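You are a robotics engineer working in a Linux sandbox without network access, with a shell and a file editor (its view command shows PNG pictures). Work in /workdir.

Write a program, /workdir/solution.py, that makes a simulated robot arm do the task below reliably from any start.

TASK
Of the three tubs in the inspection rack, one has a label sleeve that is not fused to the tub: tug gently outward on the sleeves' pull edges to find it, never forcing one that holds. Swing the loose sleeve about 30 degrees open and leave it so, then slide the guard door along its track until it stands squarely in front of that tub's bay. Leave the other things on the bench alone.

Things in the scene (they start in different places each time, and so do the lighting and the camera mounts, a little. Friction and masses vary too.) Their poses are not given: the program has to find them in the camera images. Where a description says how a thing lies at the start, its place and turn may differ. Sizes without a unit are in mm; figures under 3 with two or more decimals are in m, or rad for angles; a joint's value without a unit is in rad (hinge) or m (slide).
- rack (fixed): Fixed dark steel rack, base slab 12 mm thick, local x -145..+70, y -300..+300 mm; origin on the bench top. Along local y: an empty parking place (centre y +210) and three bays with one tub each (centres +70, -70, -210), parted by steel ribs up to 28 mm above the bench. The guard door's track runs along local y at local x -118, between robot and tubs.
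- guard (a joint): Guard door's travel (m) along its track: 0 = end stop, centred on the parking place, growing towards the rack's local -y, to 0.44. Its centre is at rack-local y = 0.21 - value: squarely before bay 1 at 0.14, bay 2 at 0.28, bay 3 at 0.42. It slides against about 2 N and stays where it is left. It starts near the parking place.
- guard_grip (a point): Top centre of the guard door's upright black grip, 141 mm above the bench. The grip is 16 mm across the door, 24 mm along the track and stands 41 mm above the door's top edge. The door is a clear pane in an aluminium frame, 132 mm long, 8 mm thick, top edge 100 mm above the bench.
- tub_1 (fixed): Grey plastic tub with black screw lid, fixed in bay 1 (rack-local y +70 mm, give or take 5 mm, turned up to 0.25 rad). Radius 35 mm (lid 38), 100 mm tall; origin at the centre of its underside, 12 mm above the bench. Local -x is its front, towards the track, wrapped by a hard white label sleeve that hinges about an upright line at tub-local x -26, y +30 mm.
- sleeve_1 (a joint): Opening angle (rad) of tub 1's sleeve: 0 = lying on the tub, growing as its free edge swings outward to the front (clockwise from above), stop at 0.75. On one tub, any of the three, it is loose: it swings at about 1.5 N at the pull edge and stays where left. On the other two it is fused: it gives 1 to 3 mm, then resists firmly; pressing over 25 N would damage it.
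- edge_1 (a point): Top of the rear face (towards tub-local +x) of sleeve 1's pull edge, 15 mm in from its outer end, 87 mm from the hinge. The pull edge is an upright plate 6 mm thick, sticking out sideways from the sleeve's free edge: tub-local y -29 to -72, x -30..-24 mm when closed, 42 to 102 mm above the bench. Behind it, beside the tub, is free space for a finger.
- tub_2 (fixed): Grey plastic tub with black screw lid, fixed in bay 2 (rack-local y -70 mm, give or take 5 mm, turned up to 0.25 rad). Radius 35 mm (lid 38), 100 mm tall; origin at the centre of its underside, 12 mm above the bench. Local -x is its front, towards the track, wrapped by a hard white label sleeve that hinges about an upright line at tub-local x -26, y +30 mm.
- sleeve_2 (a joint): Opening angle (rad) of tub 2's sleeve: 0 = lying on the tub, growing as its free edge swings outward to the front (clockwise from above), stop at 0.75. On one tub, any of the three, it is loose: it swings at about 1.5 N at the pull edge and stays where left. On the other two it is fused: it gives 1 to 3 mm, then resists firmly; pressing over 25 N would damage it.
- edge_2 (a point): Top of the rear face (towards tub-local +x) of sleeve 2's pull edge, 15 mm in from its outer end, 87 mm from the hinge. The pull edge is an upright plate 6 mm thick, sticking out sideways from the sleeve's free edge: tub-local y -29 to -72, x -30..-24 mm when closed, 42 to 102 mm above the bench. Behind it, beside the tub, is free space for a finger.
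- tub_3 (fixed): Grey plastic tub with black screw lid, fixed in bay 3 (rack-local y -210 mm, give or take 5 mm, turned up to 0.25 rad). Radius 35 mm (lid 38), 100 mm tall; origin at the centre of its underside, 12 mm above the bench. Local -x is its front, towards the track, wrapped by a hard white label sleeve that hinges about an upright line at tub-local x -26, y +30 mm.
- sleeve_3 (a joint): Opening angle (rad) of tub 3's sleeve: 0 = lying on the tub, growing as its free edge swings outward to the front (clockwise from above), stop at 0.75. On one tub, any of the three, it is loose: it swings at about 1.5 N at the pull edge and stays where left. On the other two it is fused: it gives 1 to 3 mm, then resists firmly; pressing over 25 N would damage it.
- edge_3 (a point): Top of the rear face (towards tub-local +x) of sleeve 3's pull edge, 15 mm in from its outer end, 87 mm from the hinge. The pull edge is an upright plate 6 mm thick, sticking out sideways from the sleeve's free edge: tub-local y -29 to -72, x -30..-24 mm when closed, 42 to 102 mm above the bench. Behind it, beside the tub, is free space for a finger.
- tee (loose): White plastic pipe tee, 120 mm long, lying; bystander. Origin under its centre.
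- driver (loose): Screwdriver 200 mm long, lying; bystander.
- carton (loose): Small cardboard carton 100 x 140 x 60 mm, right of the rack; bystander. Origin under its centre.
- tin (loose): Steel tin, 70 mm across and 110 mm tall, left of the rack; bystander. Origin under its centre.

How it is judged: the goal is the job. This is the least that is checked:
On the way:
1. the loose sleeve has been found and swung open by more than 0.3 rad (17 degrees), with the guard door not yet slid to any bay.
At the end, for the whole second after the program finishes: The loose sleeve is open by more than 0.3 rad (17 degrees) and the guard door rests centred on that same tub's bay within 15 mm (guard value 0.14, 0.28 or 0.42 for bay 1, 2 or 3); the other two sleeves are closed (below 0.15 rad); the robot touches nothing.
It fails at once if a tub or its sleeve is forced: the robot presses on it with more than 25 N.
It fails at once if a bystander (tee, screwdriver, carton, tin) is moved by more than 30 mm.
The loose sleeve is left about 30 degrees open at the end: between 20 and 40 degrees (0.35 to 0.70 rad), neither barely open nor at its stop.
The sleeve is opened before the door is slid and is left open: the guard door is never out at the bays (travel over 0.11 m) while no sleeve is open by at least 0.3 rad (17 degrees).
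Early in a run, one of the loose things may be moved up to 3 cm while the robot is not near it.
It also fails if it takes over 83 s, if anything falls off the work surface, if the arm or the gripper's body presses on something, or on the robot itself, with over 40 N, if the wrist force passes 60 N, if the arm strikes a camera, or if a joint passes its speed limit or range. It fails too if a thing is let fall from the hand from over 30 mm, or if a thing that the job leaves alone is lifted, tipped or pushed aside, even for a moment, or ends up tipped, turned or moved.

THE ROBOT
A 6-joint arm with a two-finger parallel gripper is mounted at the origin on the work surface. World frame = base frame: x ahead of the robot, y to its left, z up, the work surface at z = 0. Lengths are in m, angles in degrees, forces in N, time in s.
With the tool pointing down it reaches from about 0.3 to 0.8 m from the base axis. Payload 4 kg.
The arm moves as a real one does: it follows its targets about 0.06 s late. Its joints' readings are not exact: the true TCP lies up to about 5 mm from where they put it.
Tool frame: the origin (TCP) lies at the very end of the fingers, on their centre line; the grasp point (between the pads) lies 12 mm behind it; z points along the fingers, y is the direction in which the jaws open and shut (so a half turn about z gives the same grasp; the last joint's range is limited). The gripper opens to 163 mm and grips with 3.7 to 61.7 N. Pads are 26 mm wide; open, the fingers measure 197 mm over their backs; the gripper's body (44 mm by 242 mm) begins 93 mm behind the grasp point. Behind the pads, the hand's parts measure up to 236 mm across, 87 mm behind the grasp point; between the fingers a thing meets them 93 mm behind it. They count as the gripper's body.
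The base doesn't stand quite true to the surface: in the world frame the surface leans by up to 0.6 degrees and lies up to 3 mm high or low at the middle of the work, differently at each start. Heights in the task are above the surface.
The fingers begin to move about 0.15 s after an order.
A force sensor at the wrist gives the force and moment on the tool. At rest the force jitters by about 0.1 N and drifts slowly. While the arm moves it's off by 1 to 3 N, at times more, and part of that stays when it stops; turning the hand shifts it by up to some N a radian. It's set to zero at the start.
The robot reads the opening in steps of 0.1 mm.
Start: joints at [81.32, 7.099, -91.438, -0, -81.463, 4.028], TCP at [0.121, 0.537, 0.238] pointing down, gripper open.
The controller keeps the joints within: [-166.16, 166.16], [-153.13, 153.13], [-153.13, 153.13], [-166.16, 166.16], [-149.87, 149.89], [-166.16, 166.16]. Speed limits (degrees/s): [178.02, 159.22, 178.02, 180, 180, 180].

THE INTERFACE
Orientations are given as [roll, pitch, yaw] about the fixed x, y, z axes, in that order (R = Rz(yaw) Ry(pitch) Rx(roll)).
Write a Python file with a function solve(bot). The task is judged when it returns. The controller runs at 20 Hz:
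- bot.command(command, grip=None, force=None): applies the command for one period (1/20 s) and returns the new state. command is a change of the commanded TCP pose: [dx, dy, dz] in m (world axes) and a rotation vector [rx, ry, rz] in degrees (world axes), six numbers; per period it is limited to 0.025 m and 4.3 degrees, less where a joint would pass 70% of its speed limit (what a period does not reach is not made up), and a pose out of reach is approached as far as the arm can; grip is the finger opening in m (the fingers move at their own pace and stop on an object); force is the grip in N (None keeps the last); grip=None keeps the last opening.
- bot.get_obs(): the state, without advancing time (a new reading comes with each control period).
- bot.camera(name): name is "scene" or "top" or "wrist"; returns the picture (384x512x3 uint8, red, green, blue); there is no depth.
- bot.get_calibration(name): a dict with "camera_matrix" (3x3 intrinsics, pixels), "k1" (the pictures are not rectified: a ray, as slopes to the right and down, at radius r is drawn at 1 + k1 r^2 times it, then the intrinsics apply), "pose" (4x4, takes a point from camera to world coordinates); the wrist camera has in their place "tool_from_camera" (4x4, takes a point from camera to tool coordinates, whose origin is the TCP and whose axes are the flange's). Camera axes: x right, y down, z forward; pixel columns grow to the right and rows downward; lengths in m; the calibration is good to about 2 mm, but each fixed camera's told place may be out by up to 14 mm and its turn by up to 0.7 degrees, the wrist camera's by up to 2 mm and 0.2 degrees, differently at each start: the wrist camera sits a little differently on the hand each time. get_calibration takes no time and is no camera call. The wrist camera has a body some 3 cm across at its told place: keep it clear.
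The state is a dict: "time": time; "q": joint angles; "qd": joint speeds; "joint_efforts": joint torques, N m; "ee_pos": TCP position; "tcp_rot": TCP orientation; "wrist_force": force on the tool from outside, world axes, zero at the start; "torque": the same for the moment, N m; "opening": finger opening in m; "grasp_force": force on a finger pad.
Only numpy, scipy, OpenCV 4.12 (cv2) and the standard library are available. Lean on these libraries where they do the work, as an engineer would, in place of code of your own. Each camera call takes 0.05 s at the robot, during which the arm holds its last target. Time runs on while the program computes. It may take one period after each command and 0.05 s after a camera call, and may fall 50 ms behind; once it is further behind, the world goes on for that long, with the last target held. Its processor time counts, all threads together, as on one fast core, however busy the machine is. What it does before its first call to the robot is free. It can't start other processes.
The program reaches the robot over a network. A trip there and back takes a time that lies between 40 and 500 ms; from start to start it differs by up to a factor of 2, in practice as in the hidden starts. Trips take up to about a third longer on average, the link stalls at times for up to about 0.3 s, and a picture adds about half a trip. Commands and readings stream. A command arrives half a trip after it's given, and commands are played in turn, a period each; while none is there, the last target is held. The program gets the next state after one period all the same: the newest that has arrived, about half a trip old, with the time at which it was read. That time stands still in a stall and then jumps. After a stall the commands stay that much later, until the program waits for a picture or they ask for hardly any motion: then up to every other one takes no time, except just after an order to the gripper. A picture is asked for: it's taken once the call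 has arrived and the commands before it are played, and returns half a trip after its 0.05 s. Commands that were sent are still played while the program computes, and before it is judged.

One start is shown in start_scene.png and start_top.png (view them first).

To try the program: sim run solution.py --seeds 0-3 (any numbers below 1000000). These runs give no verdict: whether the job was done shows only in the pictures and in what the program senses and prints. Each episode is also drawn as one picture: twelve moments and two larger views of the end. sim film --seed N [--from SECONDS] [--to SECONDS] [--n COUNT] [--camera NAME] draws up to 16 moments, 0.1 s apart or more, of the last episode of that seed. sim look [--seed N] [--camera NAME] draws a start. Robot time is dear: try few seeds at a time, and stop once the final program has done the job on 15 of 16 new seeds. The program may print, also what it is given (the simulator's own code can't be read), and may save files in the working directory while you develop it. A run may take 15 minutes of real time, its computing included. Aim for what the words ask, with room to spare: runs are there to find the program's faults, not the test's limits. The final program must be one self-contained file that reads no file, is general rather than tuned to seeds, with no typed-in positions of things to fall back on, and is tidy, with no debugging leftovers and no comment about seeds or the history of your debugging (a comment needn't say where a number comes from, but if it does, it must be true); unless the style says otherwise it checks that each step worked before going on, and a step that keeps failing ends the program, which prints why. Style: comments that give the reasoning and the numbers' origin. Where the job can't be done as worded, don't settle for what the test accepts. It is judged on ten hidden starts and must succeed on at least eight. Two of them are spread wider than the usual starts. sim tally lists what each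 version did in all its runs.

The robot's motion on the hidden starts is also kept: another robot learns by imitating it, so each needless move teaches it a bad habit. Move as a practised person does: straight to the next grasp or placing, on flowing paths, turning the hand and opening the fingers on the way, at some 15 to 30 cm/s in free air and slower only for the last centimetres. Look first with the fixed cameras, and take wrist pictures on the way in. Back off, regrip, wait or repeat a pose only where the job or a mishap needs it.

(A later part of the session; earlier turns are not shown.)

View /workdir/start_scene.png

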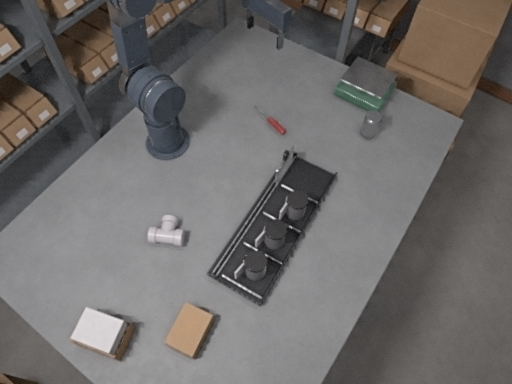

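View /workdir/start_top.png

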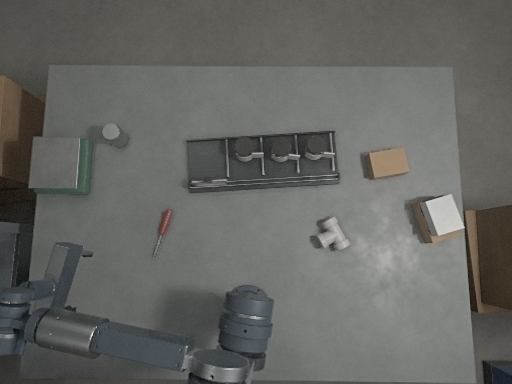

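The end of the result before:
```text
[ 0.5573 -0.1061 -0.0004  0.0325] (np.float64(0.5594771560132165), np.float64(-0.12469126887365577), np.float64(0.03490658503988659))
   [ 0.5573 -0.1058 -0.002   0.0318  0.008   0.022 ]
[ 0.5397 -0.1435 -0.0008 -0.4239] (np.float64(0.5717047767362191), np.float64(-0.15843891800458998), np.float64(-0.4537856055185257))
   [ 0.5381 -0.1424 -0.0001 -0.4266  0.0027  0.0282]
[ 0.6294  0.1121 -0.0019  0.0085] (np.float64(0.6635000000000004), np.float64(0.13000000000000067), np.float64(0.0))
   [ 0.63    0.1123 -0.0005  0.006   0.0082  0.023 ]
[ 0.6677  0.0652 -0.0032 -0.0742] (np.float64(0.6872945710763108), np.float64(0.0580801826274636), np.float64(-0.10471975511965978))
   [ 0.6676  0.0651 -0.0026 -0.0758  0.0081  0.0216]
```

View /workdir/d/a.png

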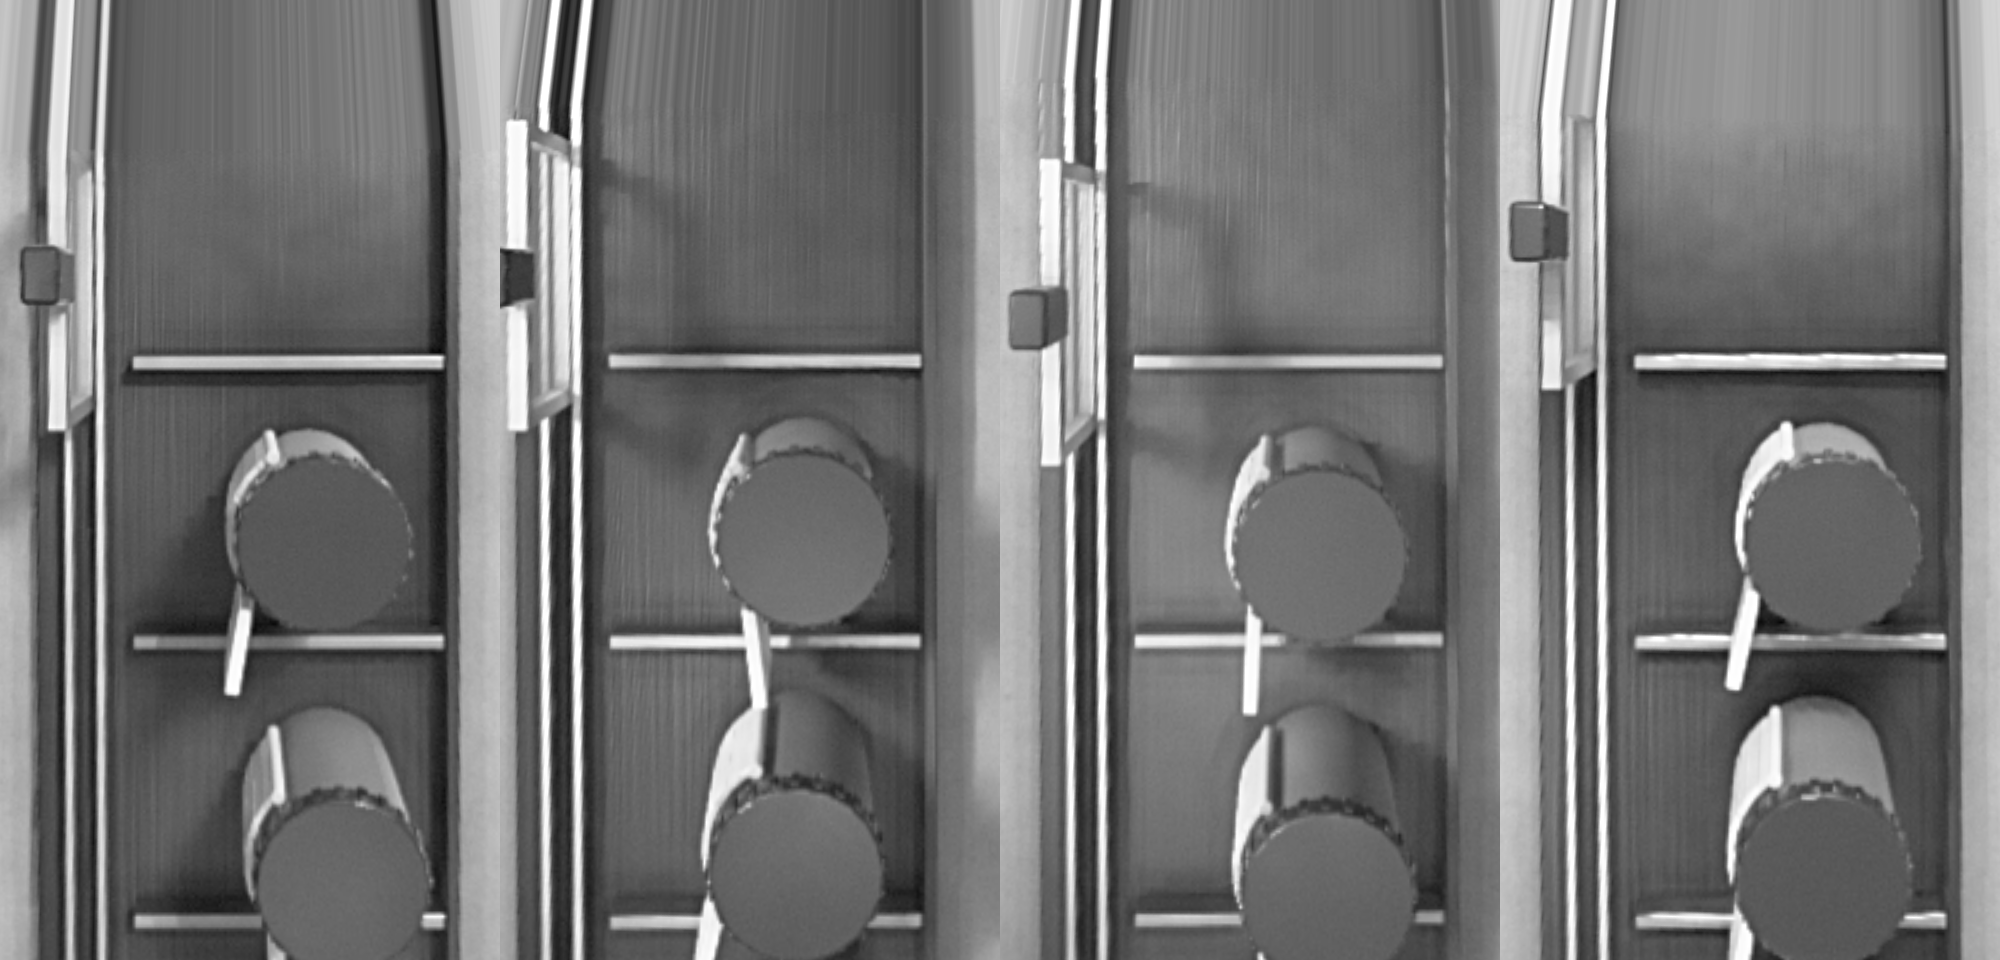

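```bash
cd /workdir; cat > solution.py <<'E'
"""Find the loose label sleeve, swing it 30 degrees open, slide the guard door to its bay.

The tug is made by the gripper, not by the arm. With up to half a second of network
delay the arm could not be stopped in time on a sleeve that holds, whereas the gripper
limits its own force without any delay. So the open jaws are lowered over a pull edge,
one finger just behind it and the other far in front, and are closed weakly. A fused
sleeve stalls the rear finger after a few millimetres; the loose one is carried along,
and the stroke is sized to end at 30 degrees.

The door is pushed by its grip with shut fingers. Unlike a grasp, this cannot load the
track sideways, and the door ends wherever the fingers stop.

Lengths are in m and angles in rad. A "pose" is (x, y, z, yaw) in the world, with z the
height of the bench there, so that local heights are heights above the bench.
"""
import cv2
import numpy as np
from scipy.ndimage import uniform_filter1d
from scipy.optimize import minimize
from scipy.spatial.transform import Rotation

cv2.setNumThreads(1)  # all threads' processor time is charged, so more threads gain nothing

# ---- Rack and tubs, from the task description. Boxes are (x0, x1, y0, y1, z0, z1).
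SLAB = (-0.145, 0.070, -0.300, 0.300, 0.0, 0.012)
BAY_Y = (0.070, -0.070, -0.210)
TRACK_X = -0.118
PARK_Y = 0.210
GRIP = (-0.008, 0.008, -0.012, 0.012, 0.100, 0.141)  # about the door's centre
DOOR_HALF_LENGTH, DOOR_HALF_THICKNESS, DOOR_TOP = 0.066, 0.004, 0.100
LID_RADIUS, LID_TOP = 0.038, 0.112
HINGE = np.array([-0.026, 0.030, 0.0])               # tub-local
PULL_EDGE = (-0.030, -0.024, -0.072, -0.029, 0.042, 0.102)
# Rib length and width, and the rails, were measured in wrist pictures.
RIBS = [(-0.093, 0.062, y - 0.003, y + 0.003, 0.012, 0.028) for y in (0.14, 0.0, -0.14, -0.28)]
RAILS = [(x - 0.002, x + 0.002, -0.285, 0.285, 0.012, 0.022)
         for x in (TRACK_X - 0.008, TRACK_X + 0.008)]

# ---- Robot, from its description.
PERIOD = 0.05
PAD_HALF_WIDTH = 0.013
FINGER_DELAY = 0.15

# ---- The tug.
SLEEVE_GOAL = np.radians(30)
SLEEVE_TOLERANCE = np.radians(5)   # half of the 10 degrees allowed either way
TUG_FORCE = 4.5                    # N: three times what the loose sleeve needs, far below 25
TUG_SKEW = np.radians(12)          # pull roughly along the chord of the edge's swing
# Start of the rear pad's centre, tub-local: it clears the pull edge by 8 mm and the lid
# by 13 mm, and reaches 22 mm down the edge.
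PAD_START = np.array([-0.013, -0.063, 0.080])
END_OPENING = 0.028                # the slanted edge takes 15 mm, so it is never pinched
HOLDS_BELOW = 0.025                # finger travel: 8 mm gap, 3 mm give, ample for errors

# ---- The door.
PUSH_HEIGHT = 0.119                # fingertips about halfway up the grip
PUSH_GAP = 0.012                   # come down this far from the grip
SHUT = 0.002
DOOR_TOLERANCE = 0.007             # half of the 15 mm allowed

# ---- Motion.
CLEAR_HEIGHT = 0.165               # fingertips 24 mm above the grip, the rack's highest part
SURVEY_AT = (-0.060, 0.100, 0.300)  # rack-local TCP from which the wrist sees door and tub 1
FREE_SPEED, PUSH_SPEED, NEAR_SPEED = 0.28, 0.17, 0.07
ACCELERATION = 0.8
ATTEMPTS = 3


class StepFailed(Exception):
    """A step did not work and the job cannot go on."""


# ======================================================================== geometry

def to_world(pose, points):
    """Points (M, 3) or (3,) of the frame at `pose`; poses (N, 4) give (N, M, 3)."""
    pose, points = np.asarray(pose, float), np.asarray(points, float)
    x, y, z, yaw = pose.T[..., None] if pose.ndim == 2 else pose
    px, py, pz = np.moveaxis(points, -1, 0)
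    c, s = np.cos(yaw), np.sin(yaw)
    return np.stack([x + c * px - s * py, y + s * px + c * py, z + pz], axis=-1)


def to_local(pose, point):
    return to_world((0, 0, 0, -pose[3]), point - pose[:3])


def child_pose(pose, point, turn=0.0):
    return np.append(to_world(pose, point), pose[3] + turn)


def sleeve_pose(tub, angle):
    """The tub's frame carried along by its sleeve, which opens clockwise about the hinge."""
    return child_pose(child_pose(tub, HINGE, -angle), -HINGE)


def door_pose(rack, travel):
    return child_pose(rack, (TRACK_X, PARK_Y - travel, 0.0))


def grid(*axes):
    return np.stack(np.meshgrid(*axes, indexing="ij"), axis=-1)


# ======================================================================== vision

class View:
    """A picture in log brightness, so that contrasts don't depend on the light level."""

    def __init__(self, picture, calibration, world_from_camera):
        grey = cv2.cvtColor(picture, cv2.COLOR_RGB2GRAY).astype(np.float32)
        self.image = np.log(cv2.GaussianBlur(grey, (0, 0), 0.8) + 10)
        self.matrix = np.asarray(calibration["camera_matrix"])
        self.k1 = calibration["k1"]
        self.axes, self.position = world_from_camera[:3, :3], world_from_camera[:3, 3]

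    def sample(self, points):
        """Log brightness at world points (N, M, 3); NaN outside the picture."""
        x, y, z = np.moveaxis((points - self.position) @ self.axes, -1, 0).astype(np.float32)
        x, y = x / z, y / z
        stretch = 1 + self.k1 * (x * x + y * y)
        (fx, _, cx), (_, fy, cy) = self.matrix[:2]
        u, v = np.float32(fx * stretch * x + cx), np.float32(fy * stretch * y + cy)
        return cv2.remap(self.image, u, v, cv2.INTER_LINEAR, borderValue=np.nan)

    def contrast(self, poses, edges, reach):
        """How much brighter it is `reach` inside each edge point than outside, per pose.

        Saturating at about 30 % keeps a few glints from outvoting a long faint edge.
        """
        poses, points, normals = np.atleast_2d(poses), edges[:, :3], edges[:, 3:]
        inside = self.sample(to_world(poses, points - reach * normals))
        outside = self.sample(to_world(poses, points + reach * normals))
        return np.tanh((inside - outside) / 0.3)


def mean_score(contrast):
    """Mean over the edge points; those outside the picture count as no evidence."""
    return np.nan_to_num(contrast).mean(axis=1)


def box_edges(box, eye, spacing, sides="-x +x -y +y"):
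    """Rows of (point, outward normal) along the visible level edges of a box.

    These are the top edge of each side, and the bottom edge of those that face the eye.
    """
    rows = []
    for side in sides.split():
        axis, end = "xy".index(side[1]), "-+".index(side[0])
        sign, level = 2 * end - 1, box[2 * axis + end]
        low, high = box[2 - 2 * axis:4 - 2 * axis]
        count = max(3, round((high - low) / spacing))
        for z in (box[5], box[4]) if sign * (eye[axis] - level) > 0 else (box[5],):
            edge = np.zeros((count, 6))
            edge[:, 1 - axis] = low + (np.arange(count) + 0.5) / count * (high - low)
            edge[:, [axis, 2, 3 + axis]] = level, z, sign
            rows.append(edge)
    return np.vstack(rows)


def refine(score, pose, steps):
    """Climb to the nearest maximum of score(pose) along the given steps (K, 4)."""
    count = len(steps)
    fit = minimize(lambda u: -score(pose + u @ steps)[0], np.zeros(count), method="Nelder-Mead",
                   options=dict(initial_simplex=np.eye(count + 1, count, -1),
                                xatol=0.1, fatol=1e-3, maxfev=150))
    return pose + fit.x @ steps


def search_rack(view, centre, reach, yaws, cell, with_outline):
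    """Best rack pose within `reach` of `centre`, and its score (0 to 1).

    For each yaw the picture is laid flat and square to the rack. Ribs and rails are then
    bright lines along the axes and the slab's outline is a step down from the bench, so
    each is scored at every place at once by a running mean.
    """
    span = round(reach / cell)
    half = span + round(0.32 / cell)               # room for the rack's half length
    ticks = np.arange(-half, half + 1) * cell
    flat = view.sample(grid(ticks, ticks, [0.025])[:, :, 0] + (centre[0], centre[1], 0))
    gap = 2                                        # cells from a line to its surroundings

    def along(values, box, axis, level):
        """Mean of `values` over the box's line across `axis`, for each rack origin."""
        low, high = box[2 - 2 * axis:4 - 2 * axis]
        length = round((high - low) / cell)
        means = cv2.blur(values, (length, 1) if axis == 0 else (1, length))
        middle = (level, (low + high) / 2) if axis == 0 else ((low + high) / 2, level)
        i, j = (half - span + round(m / cell) for m in middle)
        return means[i:i + 2 * span + 1, j:j + 2 * span + 1]

    best_score, best_pose = -1.0, None
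    for yaw in yaws:
        turn = cv2.getRotationMatrix2D((half, half), -np.degrees(yaw), 1.0)
        image = cv2.warpAffine(flat, turn, flat.shape, borderValue=np.nan)
        terms = []
        for axis, bars in enumerate((RAILS, RIBS)):
            before, after = np.roll(image, gap, axis), np.roll(image, -gap, axis)
            ridge = np.fmin(np.fmax((image - np.maximum(before, after)) / 0.3, 0), 1)
            terms += [along(ridge, bar, axis, (bar[2 * axis] + bar[2 * axis + 1]) / 2)
                      for bar in bars]
            if with_outline:
                step = cv2.patchNaNs(np.clip((after - before) / 0.3, -1, 1), 0)
                terms += [-along(step, SLAB, axis, SLAB[2 * axis]),
                          along(step, SLAB, axis, SLAB[2 * axis + 1])]
        scores = sum(terms) / len(terms)
        _, score, _, (j, i) = cv2.minMaxLoc(scores)
        if score > best_score:
            offset = ((i - span) * cell, (j - span) * cell, 0)
            best_score, best_pose = score, child_pose((*centre[:2], 0, yaw), offset)
    return best_pose, best_score


def fit_rack(view, rack):
    """Rack pose refined on the ribs and rails in a wrist picture, bench height included."""
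    eye = to_local(rack, view.position)
    edges = np.vstack([box_edges(rib, eye, 0.008) for rib in RIBS]
                      + [box_edges(rail, eye, 0.015, "-x +x") for rail in RAILS])
    edges = edges[np.isfinite(view.contrast(rack, edges, 0.006)[0])]
    steps = np.diag([0.002, 0.002, 0.003, 0.005])
    for reach in (0.0025, 0.0012):
        rack = refine(lambda pose: mean_score(view.contrast(pose, edges, reach)), rack, steps)
    return rack


def pull_edge_outline(view, pose):
    """The free part of a pull edge: its inner 8 mm merge with the sleeve and the lid."""
    x0, x1, y0, y1, z0, z1 = PULL_EDGE
    eye = to_local(pose, view.position)
    box = (x0, x1, y0, y1 - 0.008, z0, z1)
    return np.vstack([box_edges(box, eye, 0.004, "-x +x"), box_edges(box, eye, 0.001, "-y")])


def fit_tub(view, rack, bay):
    """Tub pose from the lid's rim and the white pull edge, and the weaker of their scores."""
    angles = np.linspace(0, 2 * np.pi, 48, endpoint=False)
    normals = np.c_[np.cos(angles), np.sin(angles), 0 * angles]
    rim = np.c_[LID_RADIUS * normals + (0, 0, LID_TOP), normals]

    def rim_score(poses, reach):
        # The lid may look lighter or darker than the slab, depending on the gloss.
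        return mean_score(np.abs(view.contrast(poses, rim, reach)))

    # The tub is within 5 mm and 0.25 rad of nominal; search beyond that for our own errors.
    shifts = np.arange(-0.0105, 0.011, 0.0015)
    places = grid(shifts, shifts, [0], [0]).reshape(-1, 4) + child_pose(rack, (0, BAY_Y[bay], 0))
    rims = rim_score(places, 0.0015)
    best_score, tub = -np.inf, None
    for turn in np.arange(-0.32, 0.33, 0.025):
        poses = places + (0, 0, 0, turn)
        outline = pull_edge_outline(view, poses[len(poses) // 2])
        scores = rims + mean_score(view.contrast(poses, outline, 0.002))
        if scores.max() > best_score:
            best_score, tub = scores.max(), poses[scores.argmax()]

    outline = pull_edge_outline(view, tub)

    def both(pose):
        return np.array([rim_score(pose, 0.001), mean_score(view.contrast(pose, outline, 0.001))])

    tub = refine(lambda pose: both(pose).sum(axis=0), tub,
                 np.diag([0.001, 0.001, 0, 0.015])[[0, 1, 3]])
    return tub, both(tub).min()


def fit_sleeve(view, tub):
    """Opening angle of a located tub's sleeve, and its score."""
    angles = np.arange(-0.05, 0.80, 0.01)
    poses = [sleeve_pose(tub, angle) for angle in angles]
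    scores = [mean_score(view.contrast(pose, pull_edge_outline(view, pose), 0.002))[0]
              for pose in poses]
    return angles[np.argmax(scores)], max(scores)


def fit_door(view, rack, low, high):
    """Door travel between `low` and `high`, from the dark grip on the bright frame."""
    travels = np.arange(low, high, 0.0005)
    poses = np.array([door_pose(rack, travel) for travel in travels])
    # Brightness along the middle of the door's top: frame, grip, frame.
    eye = to_local(poses[len(poses) // 2], view.position)
    grip = -view.contrast(poses, box_edges(GRIP, eye, 0.002), 0.0015)
    frame = (-DOOR_HALF_THICKNESS, DOOR_HALF_THICKNESS, -DOOR_HALF_LENGTH, DOOR_HALF_LENGTH,
             DOOR_TOP, DOOR_TOP)
    ends = view.contrast(poses, box_edges(frame, eye, 0.002, "-y +y"), 0.0015)
    scores = mean_score(np.hstack([grip, ends]))
    return travels[scores.argmax()], scores.max()


# ======================================================================== motion

def rounded_path(corners, radii):
    """Dense points along a polyline whose inner corners are cut by parabolic arcs.

    Also returns, for each point, the index of the leg it belongs to.
    """
    t = np.linspace(0, 1, 40, endpoint=False)[:, None]
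    points, legs, start = [], [], corners[0]
    for leg, radius in enumerate(radii):
        before, corner, after = start, corners[leg + 1], corners[leg + 2]
        entry, leave = (corner + (end - corner) * min(0.95, r / np.linalg.norm(end - corner))
                        for end, r in zip((before, after), np.broadcast_to(radius, 2)))
        points += [start + t * (entry - start),
                   (1 - t) ** 2 * entry + 2 * t * (1 - t) * corner + t ** 2 * leave]
        legs += [leg] * 60 + [leg + 1] * 20
        start = leave
    points += [start + t * (corners[-1] - start), corners[-1:]]
    return np.vstack(points), np.array(legs + [len(radii)] * 41)


def timed(points, limits):
    """One point per period, from rest to rest, within the speed limits and ACCELERATION."""
    chords = np.diff(points, axis=0)
    lengths = np.linalg.norm(chords, axis=1)
    bend = np.linalg.norm(np.diff(chords / lengths[:, None], axis=0), axis=1)
    curvature = bend / (0.5 * (lengths[1:] + lengths[:-1])) + 1e-9
    squared = np.r_[0, np.minimum(limits[1:-1] ** 2, 1.5 * ACCELERATION / curvature), 0]
    ramp = 2 * ACCELERATION * np.r_[0, np.cumsum(lengths)]
    squared = np.minimum.accumulate(squared - ramp) + ramp
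    squared = np.minimum.accumulate((squared + ramp)[::-1])[::-1] - ramp
    speeds = np.sqrt(np.maximum(squared, 0))
    times = np.r_[0, np.cumsum(2 * lengths / (speeds[1:] + speeds[:-1]))]
    ticks = np.arange(0, times[-1] + 2 * PERIOD, PERIOD)
    samples = np.column_stack([np.interp(ticks, times, column) for column in points.T])
    return uniform_filter1d(samples, 3, axis=0, mode="nearest")   # softens the jerk


class Arm:
    """Streams absolute targets. The hand always points down; `yaw` is that of its x axis."""

    def __init__(self, bot):
        self.bot = bot
        self.state = bot.get_obs()
        self.target = np.array(self.state["ee_pos"], float)
        self.turn = Rotation.from_euler("xyz", self.state["tcp_rot"], degrees=True)

    def step(self, target=None, turn=None, grip=None):
        target = self.target if target is None else target
        turn = self.turn if turn is None else turn
        change = np.r_[target - self.target, (turn * self.turn.inv()).as_rotvec(degrees=True)]
        self.state = self.bot.command(change, grip=grip, force=TUG_FORCE)
        self.target, self.turn = target, turn

    def move(self, corners, yaw, radii=(), speeds=FREE_SPEED, turn_leg=(0, 0), grips=()):
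        """Flow through `corners` (rounded by `radii`) at one speed limit per leg."""
        raise NotImplementedError
E
cat > off.py <<'E'
from solution import *
import pickle,glob,time
np.set_printoptions(precision=4,suppress=True,linewidth=200)
def tool(o):
    T=np.eye(4); T[:3,:3]=Rotation.from_euler('xyz',o['tcp_rot'],degrees=True).as_matrix(); T[:3,3]=o['ee_pos']; return T
for f in sorted(glob.glob('d/start*')):
    D=pickle.load(open(f,'rb'));t=time.process_time()
    print([search_rack(View(D[n][1],D[n][0],D[n][0]['pose']),(.6,0),.36,np.radians(np.arange(-54,55,2)),.004,True) for n in ('top','scene')],time.process_time()-t)
for f in sorted(glob.glob('d/p1*')):
    D=pickle.load(open(f,'rb'))
    r,s=search_rack(View(D['top'][1],D['top'][0],D['top'][0]['pose']),(.6,0),.36,np.radians(np.arange(-54,55,2)),.004,True); print(r,s)
    V=[View(im,c,tool(o)@np.array(c['tool_from_camera'])) for c,im,o in D['w']]
    for k,v in enumerate(V):
        t=time.process_time()
        if k<2: r1,s=search_rack(v,r,.06,r[3]+np.radians(np.arange(-4,4.1,1)),.0025,False)
        t1=time.process_time()
        r2=fit_rack(v,r1); r1=r2 if k<2 else r1
        t2=time.process_time()
        print(' ',k,r2,round(s,2),np.array(fit_door(v,r2,-.01,.11)) if k in(0,1,4) else '')
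        for b in ((0,1),(0,1),(0,),(1,),())[k]:
            t3=time.process_time();tb,sc=fit_tub(v,r2,b);t4=time.process_time()
            print('       tub',b,tb,round(sc,2),to_local(r2,tb[:3]),'edge',to_world(tb,(-.024,-.057,.102)),np.array(fit_sleeve(v,tb)),np.array([t1-t,t2-t1,t4-t3]))
E
OMP_NUM_THREADS=1 python3 off.py
```

```text
[(array([ 0.5602, -0.1215,  0.    ,  0.0349]), 0.8424660563468933), (array([ 0.5639, -0.1133,  0.    ,  0.0349]), 0.66351717710495)] 0.446997157
[(array([ 0.6848,  0.0662,  0.    , -0.0698]), 0.744361400604248), (array([ 0.6582, -0.0584,  0.    , -0.1047]), 0.3534892201423645)] 0.42931586600000005
[(array([ 0.537 , -0.1384,  0.    , -0.4538]), 0.7556215524673462), (array([ 0.5316, -0.1402,  0.    , -0.4538]), 0.4117456376552582)] 0.4457954740000001
[(array([0.624, 0.132, 0.   , 0.   ]), 0.6709393262863159), (array([0.64 , 0.112, 0.   , 0.   ]), 0.3929024040699005)] 0.48688232200000026
[(array([ 0.6132,  0.0748,  0.    , -0.1745]), 0.7776952981948853), (array([ 0.6106,  0.0834,  0.    , -0.1745]), 0.5825771689414978)] 0.49518100099999973
[(array([0.5839, 0.1432, 0.    , 0.1396]), 0.7983625531196594), (array([0.6197, 0.0035, 0.    , 0.1745]), 0.2574024200439453)] 0.49122208999999994
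[ 0.5602 -0.1215  0.      0.0349] 0.8424660563468933
  0 [ 0.5568 -0.1065 -0.0014  0.0361] 0.62 [0.0295 0.7244]
       tub 0 [ 0.5487 -0.038  -0.0014 -0.1243] 0.6 [-0.0056  0.0687  0.    ] edge [ 0.5178 -0.0916  0.1006] [0.     0.9734] [0.026  0.0189 0.0303]
       tub 1 [ 0.5606 -0.1784 -0.0014  0.065 ] 0.52 [ 0.0012 -0.072   0.    ] edge [ 0.5403 -0.2368  0.1006] [0.     0.8386] [0.026  0.0189 0.0344]
  1 [ 0.557  -0.1071 -0.0019  0.0343] 0.59 [0.0285 0.2951]
       tub 0 [ 0.5495 -0.0388 -0.0019 -0.1352] 0.63 [-0.0052  0.0685  0.    ] edge [ 0.518  -0.092   0.1001] [-0.01    0.9873] [0.0236 0.0165 0.027 ]
       tub 1 [ 0.5616 -0.1793 -0.0019  0.0538] 0.53 [ 0.0022 -0.0724  0.    ] edge [ 0.5407 -0.2375  0.1001] [0.01   0.8507] [0.0236 0.0165 0.03  ]
  2 [ 0.5564 -0.1065 -0.0019  0.0364] 0.59 
       tub 0 [ 0.5484 -0.036  -0.0019 -0.1038] 0.54 [-0.0054  0.0707  0.    ] edge [ 0.5187 -0.0902  0.1001] [0.01   0.9911] [0.     0.0164 0.0295]
  3 [ 0.5559 -0.1064 -0.0014  0.034 ] 0.59 
       tub 1 [ 0.5611 -0.1804 -0.0014  0.0595] 0.52 [ 0.0028 -0.0741  0.    ] edge [ 0.5406 -0.2387  0.1006] [0.01   0.9855] [0.     0.024  0.0241]
  4 [ 0.5586 -0.1069 -0.0004  0.0327] 0.59 [0.028  0.5754]
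[ 0.537  -0.1384  0.     -0.4538] 0.7556215524673462
  0 [ 0.5261 -0.1375  0.0011 -0.4246] 0.61 [0.026  0.3955]
       tub 0 [ 0.5608 -0.0709  0.0011 -0.2786] 0.59 [0.0042 0.075  0.    ] edge [ 0.522  -0.1191  0.1031] [0.     0.6624] [0.0223 0.0146 0.0289]
       tub 1 [ 0.4988 -0.1972  0.0011 -0.6447] 0.52 [-0.0002 -0.0656  0.    ] edge [ 0.4454 -0.2283  0.1031] [0.     0.8176] [0.0223 0.0146 0.0228]
  1 [ 0.5281 -0.1372  0.0027 -0.4257] 0.46 [0.0275 0.2319]
       tub 0 [ 0.5622 -0.0706  0.0027 -0.2746] 0.56 [0.0036 0.0747 0.    ] edge [ 0.5236 -0.119   0.1047] [0.     0.6673] [0.022  0.0298 0.0365]
       tub 1 [ 0.5013 -0.1947  0.0027 -0.6239] 0.47 [-0.0006 -0.0634  0.    ] edge [ 0.4486 -0.2269  0.1047] [0.    0.845] [0.022  0.0298 0.0315]
  2 [ 0.528  -0.1364  0.0031 -0.4252] 0.46 
       tub 0 [ 0.5625 -0.0699  0.0031 -0.295 ] 0.53 [0.004  0.0748 0.    ] edge [ 0.523  -0.1174  0.1051] [-0.01    0.6901] [0.     0.0177 0.0247]
  3 [ 0.5267 -0.1351  0.0016 -0.4227] 0.46 
       tub 1 [ 0.5007 -0.195   0.0016 -0.6502] 0.53 [ 0.0009 -0.0653  0.    ] edge [ 0.4471 -0.2259  0.1036] [0.     0.7705] [0.     0.0159 0.0287]
  4 [ 0.5263 -0.1396  0.001  -0.4277] 0.46 [0.0255 0.3443]
[0.624 0.132 0.    0.   ] 0.6709393262863159
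  0 [ 0.6288  0.1107 -0.0038  0.0082] 0.55 [0.0385 0.401 ]
       tub 0 [ 0.6261  0.1811 -0.0038 -0.0091] 0.47 [-0.0021  0.0704  0.    ] edge [0.6016 0.1243 0.0982] [0.     0.7966] [0.0199 0.0156 0.0237]
       tub 1 [ 0.6299  0.0364 -0.0038  0.0639] 0.47 [ 0.0005 -0.0743  0.    ] edge [ 0.6096 -0.022   0.0982] [0.    0.647] [0.0199 0.0156 0.0231]
  1 [ 0.6301  0.1118 -0.0016  0.0065] 0.54 [0.0385 0.2558]
       tub 0 [ 0.6276  0.1818 -0.0016 -0.0106] 0.53 [-0.002  0.07   0.   ] edge [0.603  0.1251 0.1004] [0.    0.758] [0.0285 0.0237 0.0279]
       tub 1 [ 0.6335  0.0433 -0.0016  0.0015] 0.21 [ 0.003  -0.0685  0.    ] edge [ 0.6096 -0.0137  0.1004] [0.     0.2303] [0.0285 0.0237 0.0271]
  2 [0.6289 0.1125 0.0002 0.0048] 0.54 
       tub 0 [ 0.6267  0.1835  0.0002 -0.0143] 0.48 [-0.0018  0.0711  0.    ] edge [0.6019 0.1269 0.1022] [0.01   0.7484] [0.     0.0217 0.0239]
  3 [ 0.6277  0.1129 -0.0001  0.0069] 0.54 
       tub 1 [ 0.6286  0.0386 -0.0001  0.0668] 0.53 [ 0.0003 -0.0743  0.    ] edge [ 0.6084 -0.0198  0.1019] [0.01   0.6963] [0.     0.0186 0.0261]
  4 [0.6317 0.1152 0.0071 0.0093] 0.54 [0.0565 0.2796]
[ 0.6848  0.0662  0.     -0.0698] 0.744361400604248
  0 [ 0.6673  0.0647 -0.0025 -0.0733] 0.61 [0.0095 0.503 ]
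       tub 0 [ 0.6738  0.1358 -0.0025 -0.2843] 0.61 [0.0013 0.0715 0.    ] edge [0.6348 0.0879 0.0995] [0.01   0.9336] [0.0229 0.0186 0.0282]
       tub 1 [ 0.6604 -0.0039 -0.0025 -0.2534] 0.53 [-0.0019 -0.0689  0.    ] edge [ 0.6229 -0.053   0.0995] [0.     0.7507] [0.0229 0.0186 0.0259]
  1 [ 0.6688  0.0651 -0.0004 -0.0745] 0.59 [0.0085 0.2692]
       tub 0 [ 0.6752  0.137  -0.0004 -0.282 ] 0.63 [0.0011 0.0722 0.    ] edge [0.6363 0.0889 0.1016] [0.     0.9733] [0.0223 0.0201 0.023 ]
       tub 1 [ 0.6613 -0.0023 -0.0004 -0.2451] 0.52 [-0.0024 -0.0678  0.    ] edge [ 0.6242 -0.0518  0.1016] [0.     0.6727] [0.0223 0.0201 0.0291]
  2 [ 0.6664  0.065  -0.001  -0.0756] 0.59 
       tub 0 [ 0.6732  0.137  -0.001  -0.2703] 0.71 [0.0014 0.0724 0.    ] edge [0.6349 0.0885 0.101 ] [0.     0.9551] [0.     0.0347 0.0199]
  3 [ 0.6658  0.0657 -0.0022 -0.0754] 0.59 
       tub 1 [ 0.6582 -0.003  -0.0022 -0.2247] 0.68 [-0.0024 -0.069   0.    ] edge [ 0.6221 -0.0532  0.0998] [0.     0.9518] [0.     0.0384 0.0261]
  4 [ 0.6686  0.0646  0.0008 -0.072 ] 0.59 [0.008  0.4232]
```

```bash
cd /workdir; cat > edit.py <<'E'
s=open('solution.py').read()
s=s[:s.index('def fit_door')]+'''def fit_door(view, rack, low, high):
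    """Door travel between `low` and `high`, from the black grip on the bright frame."""
    travels = np.arange(low, high, 0.0005)
    poses = np.array([door_pose(rack, travel) for travel in travels])
    scores = []
    for pose in poses:
        eye = to_local(pose, view.position)
        frame = grid([0.0], np.arange(-0.040, 0.041, 0.002), [DOOR_TOP]).reshape(-1, 3)
        # A point of the frame is hidden if its line of sight passes through the grip.
        rise = np.linspace(0, GRIP[5] - DOOR_TOP, 12)[:, None, None]
        sight = frame + (eye - frame) * rise / (eye[2] - DOOR_TOP)
        hidden = (np.abs(sight[..., :2]) < (GRIP[1], GRIP[3])).all(axis=2).any(axis=0)
        top = grid([-0.005, 0, 0.005], np.linspace(-0.010, 0.010, 7), [GRIP[5]]).reshape(-1, 3)
        bright, dark = (view.sample(to_world(pose[None], points))
                        for points in (frame[~hidden], np.vstack([frame[hidden], top])))
        shade = np.nan_to_num(bright.mean() - dark.mean())
        outline = -mean_score(view.contrast(pose, box_edges(GRIP, eye, 0.002), 0.0015))[0]
        scores.append((shade + outline) / 2)
    return travels[np.argmax(scores)], max(scores)


# ======================================================================== motion

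def rounded_path(corners, radii, speeds):
    """Dense points along a polyline with its corners cut by arcs, and their speed limits."""
    t = np.linspace(0, 1, 40, endpoint=False)[:, None]
    points, limits, start = [], [], corners[0]
    for leg, radius in enumerate(radii):
        corner = corners[leg + 1]
        entry, leave = (corner + (end - corner) * min(0.95, r / np.linalg.norm(end - corner))
                        for end, r in zip((start, corners[leg + 2]), np.broadcast_to(radius, 2)))
        points += [start + t * (entry - start),
                   (1 - t) ** 2 * entry + 2 * t * (1 - t) * corner + t ** 2 * leave]
        limits += [speeds[leg]] * (2 * len(t))
        start = leave
    points += [start + t * (corners[-1] - start), corners[-1:]]
    return np.vstack(points), np.array(limits + [speeds[-1]] * (len(t) + 1))


def timed(points, limits):
    """One point per period, from rest to rest, within the speed limits and ACCELERATION."""
    chords = np.diff(points, axis=0)
    lengths = np.linalg.norm(chords, axis=1)
    bend = np.linalg.norm(np.diff(chords / lengths[:, None], axis=0), axis=1)
    curvature = bend / (0.5 * (lengths[1:] + lengths[:-1])) + 1e-9
    squared = np.r_[0, np.minimum(limits[1:-1] ** 2, 1.5 * ACCELERATION / curvature), 0]
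    # v^2 may change by at most 2 a s: one pass for speeding up, one for braking.
    ramp = 2 * ACCELERATION * np.r_[0, np.cumsum(lengths)]
    squared = np.minimum.accumulate(squared - ramp) + ramp
    squared = np.minimum.accumulate((squared + ramp)[::-1])[::-1] - ramp
    speeds = np.sqrt(np.maximum(squared, 0))
    times = np.r_[0, np.cumsum(2 * lengths / (speeds[1:] + speeds[:-1]))]
    ticks = np.arange(0, times[-1] + 2 * PERIOD, PERIOD)
    samples = np.column_stack([np.interp(ticks, times, column) for column in points.T])
    return uniform_filter1d(samples, 3, axis=0, mode="nearest")   # softens the jerk


class Arm:
    """Streams TCP poses. The hand always points down; its yaw is that of the tool's x axis."""

    def __init__(self, bot):
        self.bot = bot
        self.state = bot.get_obs()
        self.target = np.append(self.state["ee_pos"], np.radians(self.state["tcp_rot"][2]))

    def step(self, target=None, grip=None):
        target = self.target if target is None else target
        dx, dy, dz, turn = target - self.target
        self.state = self.bot.command([dx, dy, dz, 0, 0, np.degrees(turn)],
                                      grip=grip, force=TUG_FORCE)
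        self.target = target

    def move(self, corners, radii=(), speeds=None, grip=None, grip_above=-np.inf):
        """Flow through the poses `corners`, rounded by `radii`, with a speed limit per leg.

        The opening `grip` is ordered as soon as the fingertips are above `grip_above`.
        """
        scale = (1, 1, 1, TURN_LENGTH)
        speeds = speeds or [FREE_SPEED] * len(corners)
        path = rounded_path(np.vstack([self.target, *corners]) * scale, radii, speeds)
        for target in timed(*path) / scale:
            if target[2] > grip_above:
                self.step(target, grip)
                grip = None
            else:
                self.step(target)

    def rest(self):
        """Hold still until the readings show the arm at its target."""
        for _ in range(round(2.0 / PERIOD)):
            if np.linalg.norm(self.state["ee_pos"] - self.target[:3]) < 0.004:
                return
            self.step()
        raise StepFailed(f"the arm does not reach {self.target[:3].round(3)}")

    def look(self):
        """A wrist picture with the arm at rest, so that its late readings still apply."""
        self.step()    # the arm follows its targets a period late
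        picture = self.bot.camera("wrist")
        self.state = self.bot.get_obs()
        self.rest()
        tool = np.eye(4)
        tool[:3, :3] = Rotation.from_euler("xyz", self.state["tcp_rot"], degrees=True).as_matrix()
        tool[:3, 3] = self.state["ee_pos"]
        calibration = self.bot.get_calibration("wrist")
        return View(picture, calibration, tool @ calibration["tool_from_camera"])

    def close_until_still(self, opening):
        """Close the jaws towards `opening`; returns where they arrive or stall."""
        start = mark = self.state
        self.step(grip=opening)
        for _ in range(round(6.0 / PERIOD)):
            self.step()
            now = self.state
            if now["opening"] < opening + 0.002:
                break
            # Judged by the readings' own clock, which stands still when the link stalls.
            started = start["opening"] - now["opening"] > 0.002
            if not started or mark["opening"] - now["opening"] > 0.0006:
                mark = now
            elif now["time"] - mark["time"] > 0.14:
                break
        return self.state["opening"]


# ======================================================================== the job

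def hand_pose(frame, point, skew=0.0):
    """TCP pose with the jaws along the frame's x axis and the wrist camera on its +y side."""
    return child_pose(frame, point, np.pi / 2 - skew)


def raised(pose, frame, height):
    return np.array([pose[0], pose[1], frame[2] + height, pose[3]])


def tug_geometry():
    """Tub-local pull direction, TCP and starting opening for a stroke to SLEEVE_GOAL.

    The pads are V-grooved; once the sleeve has turned past the skew of the hand, it is
    the rear pad's lip nearer the hinge that bears on the pull edge's rear face.
    """
    pull = np.array([-np.cos(TUG_SKEW), np.sin(TUG_SKEW), 0])
    lip = PAD_START + PAD_HALF_WIDTH * np.array([np.sin(TUG_SKEW), np.cos(TUG_SKEW), 0])
    normal = np.array([np.cos(SLEEVE_GOAL), -np.sin(SLEEVE_GOAL), 0])
    stroke = ((lip - HINGE) @ normal - (PULL_EDGE[1] - HINGE[0])) / -(pull @ normal)
    opening = END_OPENING + 2 * stroke
    return pull, PAD_START + pull * opening / 2, opening


PULL, TUG_TCP, TUG_OPENING = tug_geometry()


def find_rack(bot):
    """Rough rack pose (within about 3 cm) from a fixed camera, anywhere the arm can work."""
    for name in ("top", "scene"):
        calibration = bot.get_calibration(name)
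        view = View(bot.camera(name), calibration, np.asarray(calibration["pose"]))
        rack, score = search_rack(view, (0.58, 0.0), 0.36, np.radians(np.arange(-54, 55, 3)),
                                  cell=0.004, with_outline=True)
        if score > 0.4:
            return rack
    raise StepFailed("the rack is not found in the fixed cameras' pictures")


def survey(arm, rack):
    """Stop once on the way to tub 1: returns the exact rack pose, door travel and picture."""
    for attempt in range(ATTEMPTS):
        # A repeat looks from a little higher, which takes in more and moves any glare.
        arm.move([hand_pose(rack, np.add(SURVEY_AT, (0, 0, 0.02 * attempt)))], grip=TUG_OPENING)
        view = arm.look()
        found, score = search_rack(view, rack, 0.06, rack[3] + np.radians(np.arange(-5, 5.5)),
                                   cell=0.0025, with_outline=False)
        if score < 0.3:
            continue
        rack = fit_rack(view, found, RACK_STEPS)
        travel, score = fit_door(view, rack, -0.005, 0.11)
        print(f"rack at {rack.round(4)}, door travel {travel:.3f} (score {score:.2f})")
        if score > 0.25:
            return rack, travel, view
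    raise StepFailed("the rack and its door are not recognised in the wrist picture")


def hop_and_look(arm, rack, bay, offset=0.0):
    """Lift out, arc over to the bay's nominal tugging place and take a picture from above."""
    nominal = child_pose(rack, (offset, BAY_Y[bay], 0))
    hover = raised(hand_pose(nominal, TUG_TCP, TUG_SKEW), rack, CLEAR_HEIGHT)
    # The arc begins 40 mm below the top, where the fingertips are clear of the lids.
    arm.move([raised(arm.target, rack, CLEAR_HEIGHT), hover], radii=[(0.040, 0.060)])
    return arm.look()


def tug(arm, tub):
    """Lower the jaws over the pull edge and close them weakly; returns the finger travel."""
    down = hand_pose(tub, TUG_TCP, TUG_SKEW)
    arm.move([raised(down, tub, LID_TOP + 0.025), raised(down, tub, LID_TOP - 0.005), down],
             radii=[(0.15, 0.020), 0.005], speeds=[FREE_SPEED, FREE_SPEED, 0.12])
    return (TUG_OPENING - arm.close_until_still(END_OPENING)) / 2


def let_go(arm):
    """Reopen the jaws; the rear finger is off the pull edge by the time the arm moves."""
    arm.step(grip=TUG_OPENING)
    for _ in range(round(FINGER_DELAY / PERIOD)):
        arm.step()


def test_sleeve(arm, rack, bay, view):
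    """Tug at one sleeve. Returns the tub's pose and sleeve angle, or None if it holds."""
    for attempt in range(ATTEMPTS):
        if view is None:
            # Seen 6 mm from behind, the pull edge is not hidden by the rear finger.
            view = hop_and_look(arm, rack, bay, offset=0.006 * (attempt + 1))
        tub, score = fit_tub(view, rack, bay)
        view = None
        print(f"tub {bay + 1} at {tub.round(4)} (score {score:.2f})")
        if score < 0.4:
            continue
        travel = tug(arm, tub)
        print(f"sleeve {bay + 1}: the finger went {1000 * travel:.1f} mm")
        if travel > HOLDS_BELOW:
            # The jaws also close if they miss the edge, so see that the sleeve came along.
            angle, score = fit_sleeve(arm.look(), tub)
            print(f"sleeve {bay + 1} is {np.degrees(angle):.1f} degrees open (score {score:.2f})")
            if angle > 0.15:
                return tub, angle
        let_go(arm)
        if 0.002 < travel <= HOLDS_BELOW:
            return None
    raise StepFailed(f"the pull edge of sleeve {bay + 1} could not be found and tugged")


def open_loose_sleeve(arm, rack, view):
    """Try the sleeves in the order the arm comes to them; returns the loose one's bay and tub."""
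    for bay in range(len(BAY_Y)):
        loose = test_sleeve(arm, rack, bay, view if bay == 0 else None)
        if loose:
            return bay, loose[0]
    raise StepFailed("all three sleeves hold")


def push_door(arm, rack, travel, goal, lift_offset=(0, 0, 0, 0)):
    side = np.sign(goal - travel)
    behind = side * (GRIP[3] + PAD_HALF_WIDTH)

    def at(where, gap, height):
        return hand_pose(door_pose(rack, where), (0, behind + side * gap, height))

    arm.move([raised(arm.target + lift_offset, rack, CLEAR_HEIGHT + 0.01),
              at(travel, PUSH_GAP, CLEAR_HEIGHT + 0.01), at(travel, PUSH_GAP, PUSH_HEIGHT),
              at(travel, -0.004, PUSH_HEIGHT), at(goal, 0, PUSH_HEIGHT)],
             radii=[(0.045, 0.060), 0.025, 0.010, 0.001],
             speeds=[FREE_SPEED, FREE_SPEED, FREE_SPEED, NEAR_SPEED, PUSH_SPEED],
             grip=SHUT, grip_above=rack[2] + LID_TOP)
    arm.move([at(goal, 0.004, CLEAR_HEIGHT + 0.02)], grip=0.10, grip_above=rack[2] + PUSH_HEIGHT + 0.002)


def solve(bot):
    try:
        rack = find_rack(bot)
        arm = Arm(bot)
        rack, travel, view = survey(arm, rack)
        bay, tub = open_loose_sleeve(arm, rack, view)
        goal = PARK_Y - BAY_Y[bay]
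        push_door(arm, rack, travel, goal, child_pose((0, 0, 0, tub[3]), -0.004 * PULL) * (1, 1, 0, 0))
        for k in range(2):
            view = arm.look()
            r = fit_rack(view, rack, RACK_STEPS[:2])
            print(r - rack, goal, fit_door(view, r, goal - 0.05, goal + 0.05), fit_sleeve(view, tub))
    except StepFailed as reason:
        print(f"stopped: {reason}")
'''
s=s.replace('''def fit_rack(view, rack):
    """Rack pose refined on the ribs and rails in a wrist picture, bench height included."""''','''def fit_rack(view, rack, steps):
    """Rack pose refined along `steps` on the ribs and rails in a wrist picture."""''').replace('''    steps = np.diag([0.002, 0.002, 0.003, 0.005])
''','').replace('''ATTEMPTS = 3
''','''TURN_LENGTH = 0.25                 # m of path per rad: at most 3.2 of the 4.3 degrees a period
ATTEMPTS = 3
RACK_STEPS = np.diag([0.002, 0.002, 0.003, 0.005])
''').replace("return tub, both(tub).min()","return tub, both(tub)[1, 0]").replace("and the weaker of their scores","and the pull edge's score")
open('solution.py','w').write(s)
E
python3 edit.py; sed -i 's/fit_rack(v,r1)/fit_rack(v,r1,RACK_STEPS if k<2 else RACK_STEPS[:2])/' off.py; OMP_NUM_THREADS=1 python3 off.py | grep -E '^  [014]'
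cat > mkdbg.sh <<'E'
cat solution.py > dbg.py
cat >> dbg.py <<'F'

_solve=solve
class Spy:
    def __init__(s,b): s.b=b; s.log=[]; s.pics=[]
    def command(s,c,grip=None,force=None):
        o=s.b.command(c,grip=grip,force=force); s.log.append((np.array(c),grip,o)); return o
    def get_obs(s): return s.b.get_obs()
    def get_calibration(s,n): return s.b.get_calibration(n)
    def camera(s,n):
        im=s.b.camera(n); s.pics.append((n,im,s.b.get_calibration(n),s.b.get_obs(),len(s.log))); return im
def solve(bot):
    import pickle
    s=Spy(bot)
    try: _solve(s)
    finally:
        f='d/r_%05d.pkl'%(s.pics[0][1].sum()%100000); print(f)
        pickle.dump((s.log,s.pics),open(f,'wb'))
F
E
sh mkdbg.sh; python3 -c "
from solution import *
print(PULL,TUG_TCP,TUG_OPENING)"
```

```text
  0 [ 0.5568 -0.1065 -0.0014  0.0361] 0.62 [0.0295 0.7943]
  1 [ 0.557  -0.1071 -0.0019  0.0343] 0.59 [0.1055 0.1396]
  4 [ 0.5587 -0.1074 -0.0019  0.0343] 0.59 [0.027  0.6323]
  0 [ 0.5261 -0.1375  0.0011 -0.4246] 0.61 [0.026  0.5682]
  1 [ 0.5281 -0.1372  0.0027 -0.4257] 0.46 [0.0275 0.121 ]
  4 [ 0.5273 -0.1391  0.0027 -0.4257] 0.46 [0.0255 0.4665]
  0 [ 0.6288  0.1107 -0.0038  0.0082] 0.55 [0.0385 0.5377]
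  1 [ 0.6301  0.1118 -0.0016  0.0065] 0.54 [0.0385 0.4329]
  4 [ 0.63    0.1116 -0.0016  0.0065] 0.54 [0.0375 0.4036]
  0 [ 0.6673  0.0647 -0.0025 -0.0733] 0.61 [0.0085 0.566 ]
  1 [ 0.6688  0.0651 -0.0004 -0.0745] 0.59 [0.0085 0.1243]
  4 [ 0.6679  0.0641 -0.0004 -0.0745] 0.59 [0.0865 0.4671]
[-0.9781476   0.20791169  0.        ] [-0.07990903 -0.04877805  0.08      ] 0.13680764378521096
```

```bash
cd /workdir; cat > edit.py <<'E'
s=open('solution.py').read()
a=s.index('def fit_door'); b=s.index('# ======================================================================== motion')
s=s[:a]+'''def fit_door(view, rack, low, high):
    """Door travel between `low` and `high`, and its score: the black grip on the bright frame."""
    frame = grid([0.0], np.arange(-0.060, 0.061, 0.002), [DOOR_TOP]).reshape(-1, 3)
    top = grid([-0.005, 0, 0.005], np.linspace(-0.010, 0.010, 7), [GRIP[5]]).reshape(-1, 3)
    rise = np.linspace(0, GRIP[5] - DOOR_TOP, 12)[:, None, None]

    def score(travel):
        pose = door_pose(rack, travel)
        eye = to_local(pose, view.position)
        # A point of the frame is hidden if its line of sight passes through the grip.
        sight = frame + (eye - frame) * rise / (eye[2] - DOOR_TOP)
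        hidden = (np.abs(sight[..., :2]) < (GRIP[1], GRIP[3])).all(axis=2).any(axis=0)
        values = view.sample(to_world(pose[None], np.vstack([frame, top])))[0]
        on_frame, on_top = values[:len(frame)], values[len(frame):]
        grip = np.r_[on_frame[hidden], on_top].mean()
        # The frame must be brighter on both sides: the door's end is bright on one only.
        sides = [on_frame[~hidden & np.isfinite(on_frame) & (sign * frame[:, 1] > 0)]
                 for sign in (-1, 1)]
        if np.isnan(grip) or min(map(len, sides)) < 2:
            return 0.0
        shade = min(side.mean() for side in sides) - grip
        outline = -mean_score(view.contrast(pose, box_edges(GRIP, eye, 0.002), 0.0015))[0]
        return (shade + outline) / 2

    travels = np.arange(low, high, 0.001)
    scores = [score(travel) for travel in travels]
    return travels[np.argmax(scores)], max(scores)


'''+s[b:]
s=s.replace("(-0.060, 0.100, 0.300)","(-0.065, 0.135, 0.320)")
open('solution.py','w').write(s)
E
python3 edit.py; OMP_NUM_THREADS=1 python3 off.py | grep -E '^  [014]'; sh mkdbg.sh; sim run dbg.py --seeds 0-1
```

```text
  0 [ 0.5568 -0.1065 -0.0014  0.0361] 0.62 [0.029  0.7913]
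  1 [ 0.557  -0.1071 -0.0019  0.0343] 0.59 [-0.01  0.  ]
  4 [ 0.5587 -0.1074 -0.0019  0.0343] 0.59 [0.027  0.6397]
  0 [ 0.5261 -0.1375  0.0011 -0.4246] 0.61 [0.026  0.5639]
  1 [ 0.5281 -0.1372  0.0027 -0.4257] 0.46 [0.027  0.5203]
  4 [ 0.5273 -0.1391  0.0027 -0.4257] 0.46 [0.025  0.4653]
  0 [ 0.6288  0.1107 -0.0038  0.0082] 0.55 [0.038  0.5409]
  1 [ 0.6301  0.1118 -0.0016  0.0065] 0.54 [0.039  0.4317]
  4 [ 0.63    0.1116 -0.0016  0.0065] 0.54 [0.037  0.4018]
  0 [ 0.6673  0.0647 -0.0025 -0.0733] 0.61 [0.009  0.5358]
  1 [ 0.6688  0.0651 -0.0004 -0.0745] 0.59 [-0.01  0.  ]
  4 [ 0.6679  0.0641 -0.0004 -0.0745] 0.59 [0.008  0.4514]
seed 0: ran (11.46 s, 0.34 s of it while the program computed)
  peaks (forces smoothed over 0.04 s; joint_speed as a share of its limit): {'wrist_N': 4.61, 'joint_speed': 0.21}
  printed:
    rack at [ 5.268e-01 -1.385e-01 -2.000e-04 -4.256e-01], door travel 0.026 (score 0.70)
    tub 1 at [ 5.610e-01 -7.160e-02 -2.000e-04 -2.837e-01] (score 0.71)
    sleeve 1: the finger went 53.5 mm
    sleeve 1 is 30.4 degrees open (score 0.78)
    [ 0.00117377 -0.00010925  0.          0.        ] 0.13999999999999999 (np.float64(0.14300000000000002), np.float32(0.85977995)) (np.float64(0.54), np.float32(0.87627727))
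    [ 8.53149414e-04 -9.76562500e-06  0.00000000e+00  0.00000000e+00] 0.13999999999999999 (np.float64(0.14300000000000002), np.float32(0.8195846)) (np.float64(0.54), np.float32(0.8564577))
    d/r_00364.pkl
seed 1: ran (10.67 s, 0.37 s of it while the program computed)
  peaks (forces smoothed over 0.04 s; joint_speed as a share of its limit): {'wrist_N': 4.71, 'joint_speed': 0.21}
  printed:
    rack at [ 0.6296  0.1107 -0.0029  0.01  ], door travel 0.037 (score 0.39)
    tub 1 at [ 0.626   0.1821 -0.0029 -0.0077] (score 0.54)
    sleeve 1: the finger went 53.7 mm
    sleeve 1 is 31.5 degrees open (score 0.85)
    [0.00052153 0.00046139 0.         0.        ] 0.13999999999999999 (np.float64(0.14200000000000002), np.float32(0.7858493)) (np.float64(0.56), np.float32(0.72511405))
    [0.00037866 0.00016492 0.         0.        ] 0.13999999999999999 (np.float64(0.14200000000000002), np.float32(0.7538387)) (np.float64(0.56), np.float32(0.7139657))
    d/r_72074.pkl
seed 0 drawn, picture: /workdir/pics/film_12_0.png
seed 1 drawn, picture: /workdir/pics/film_12_1.png
2 run
```

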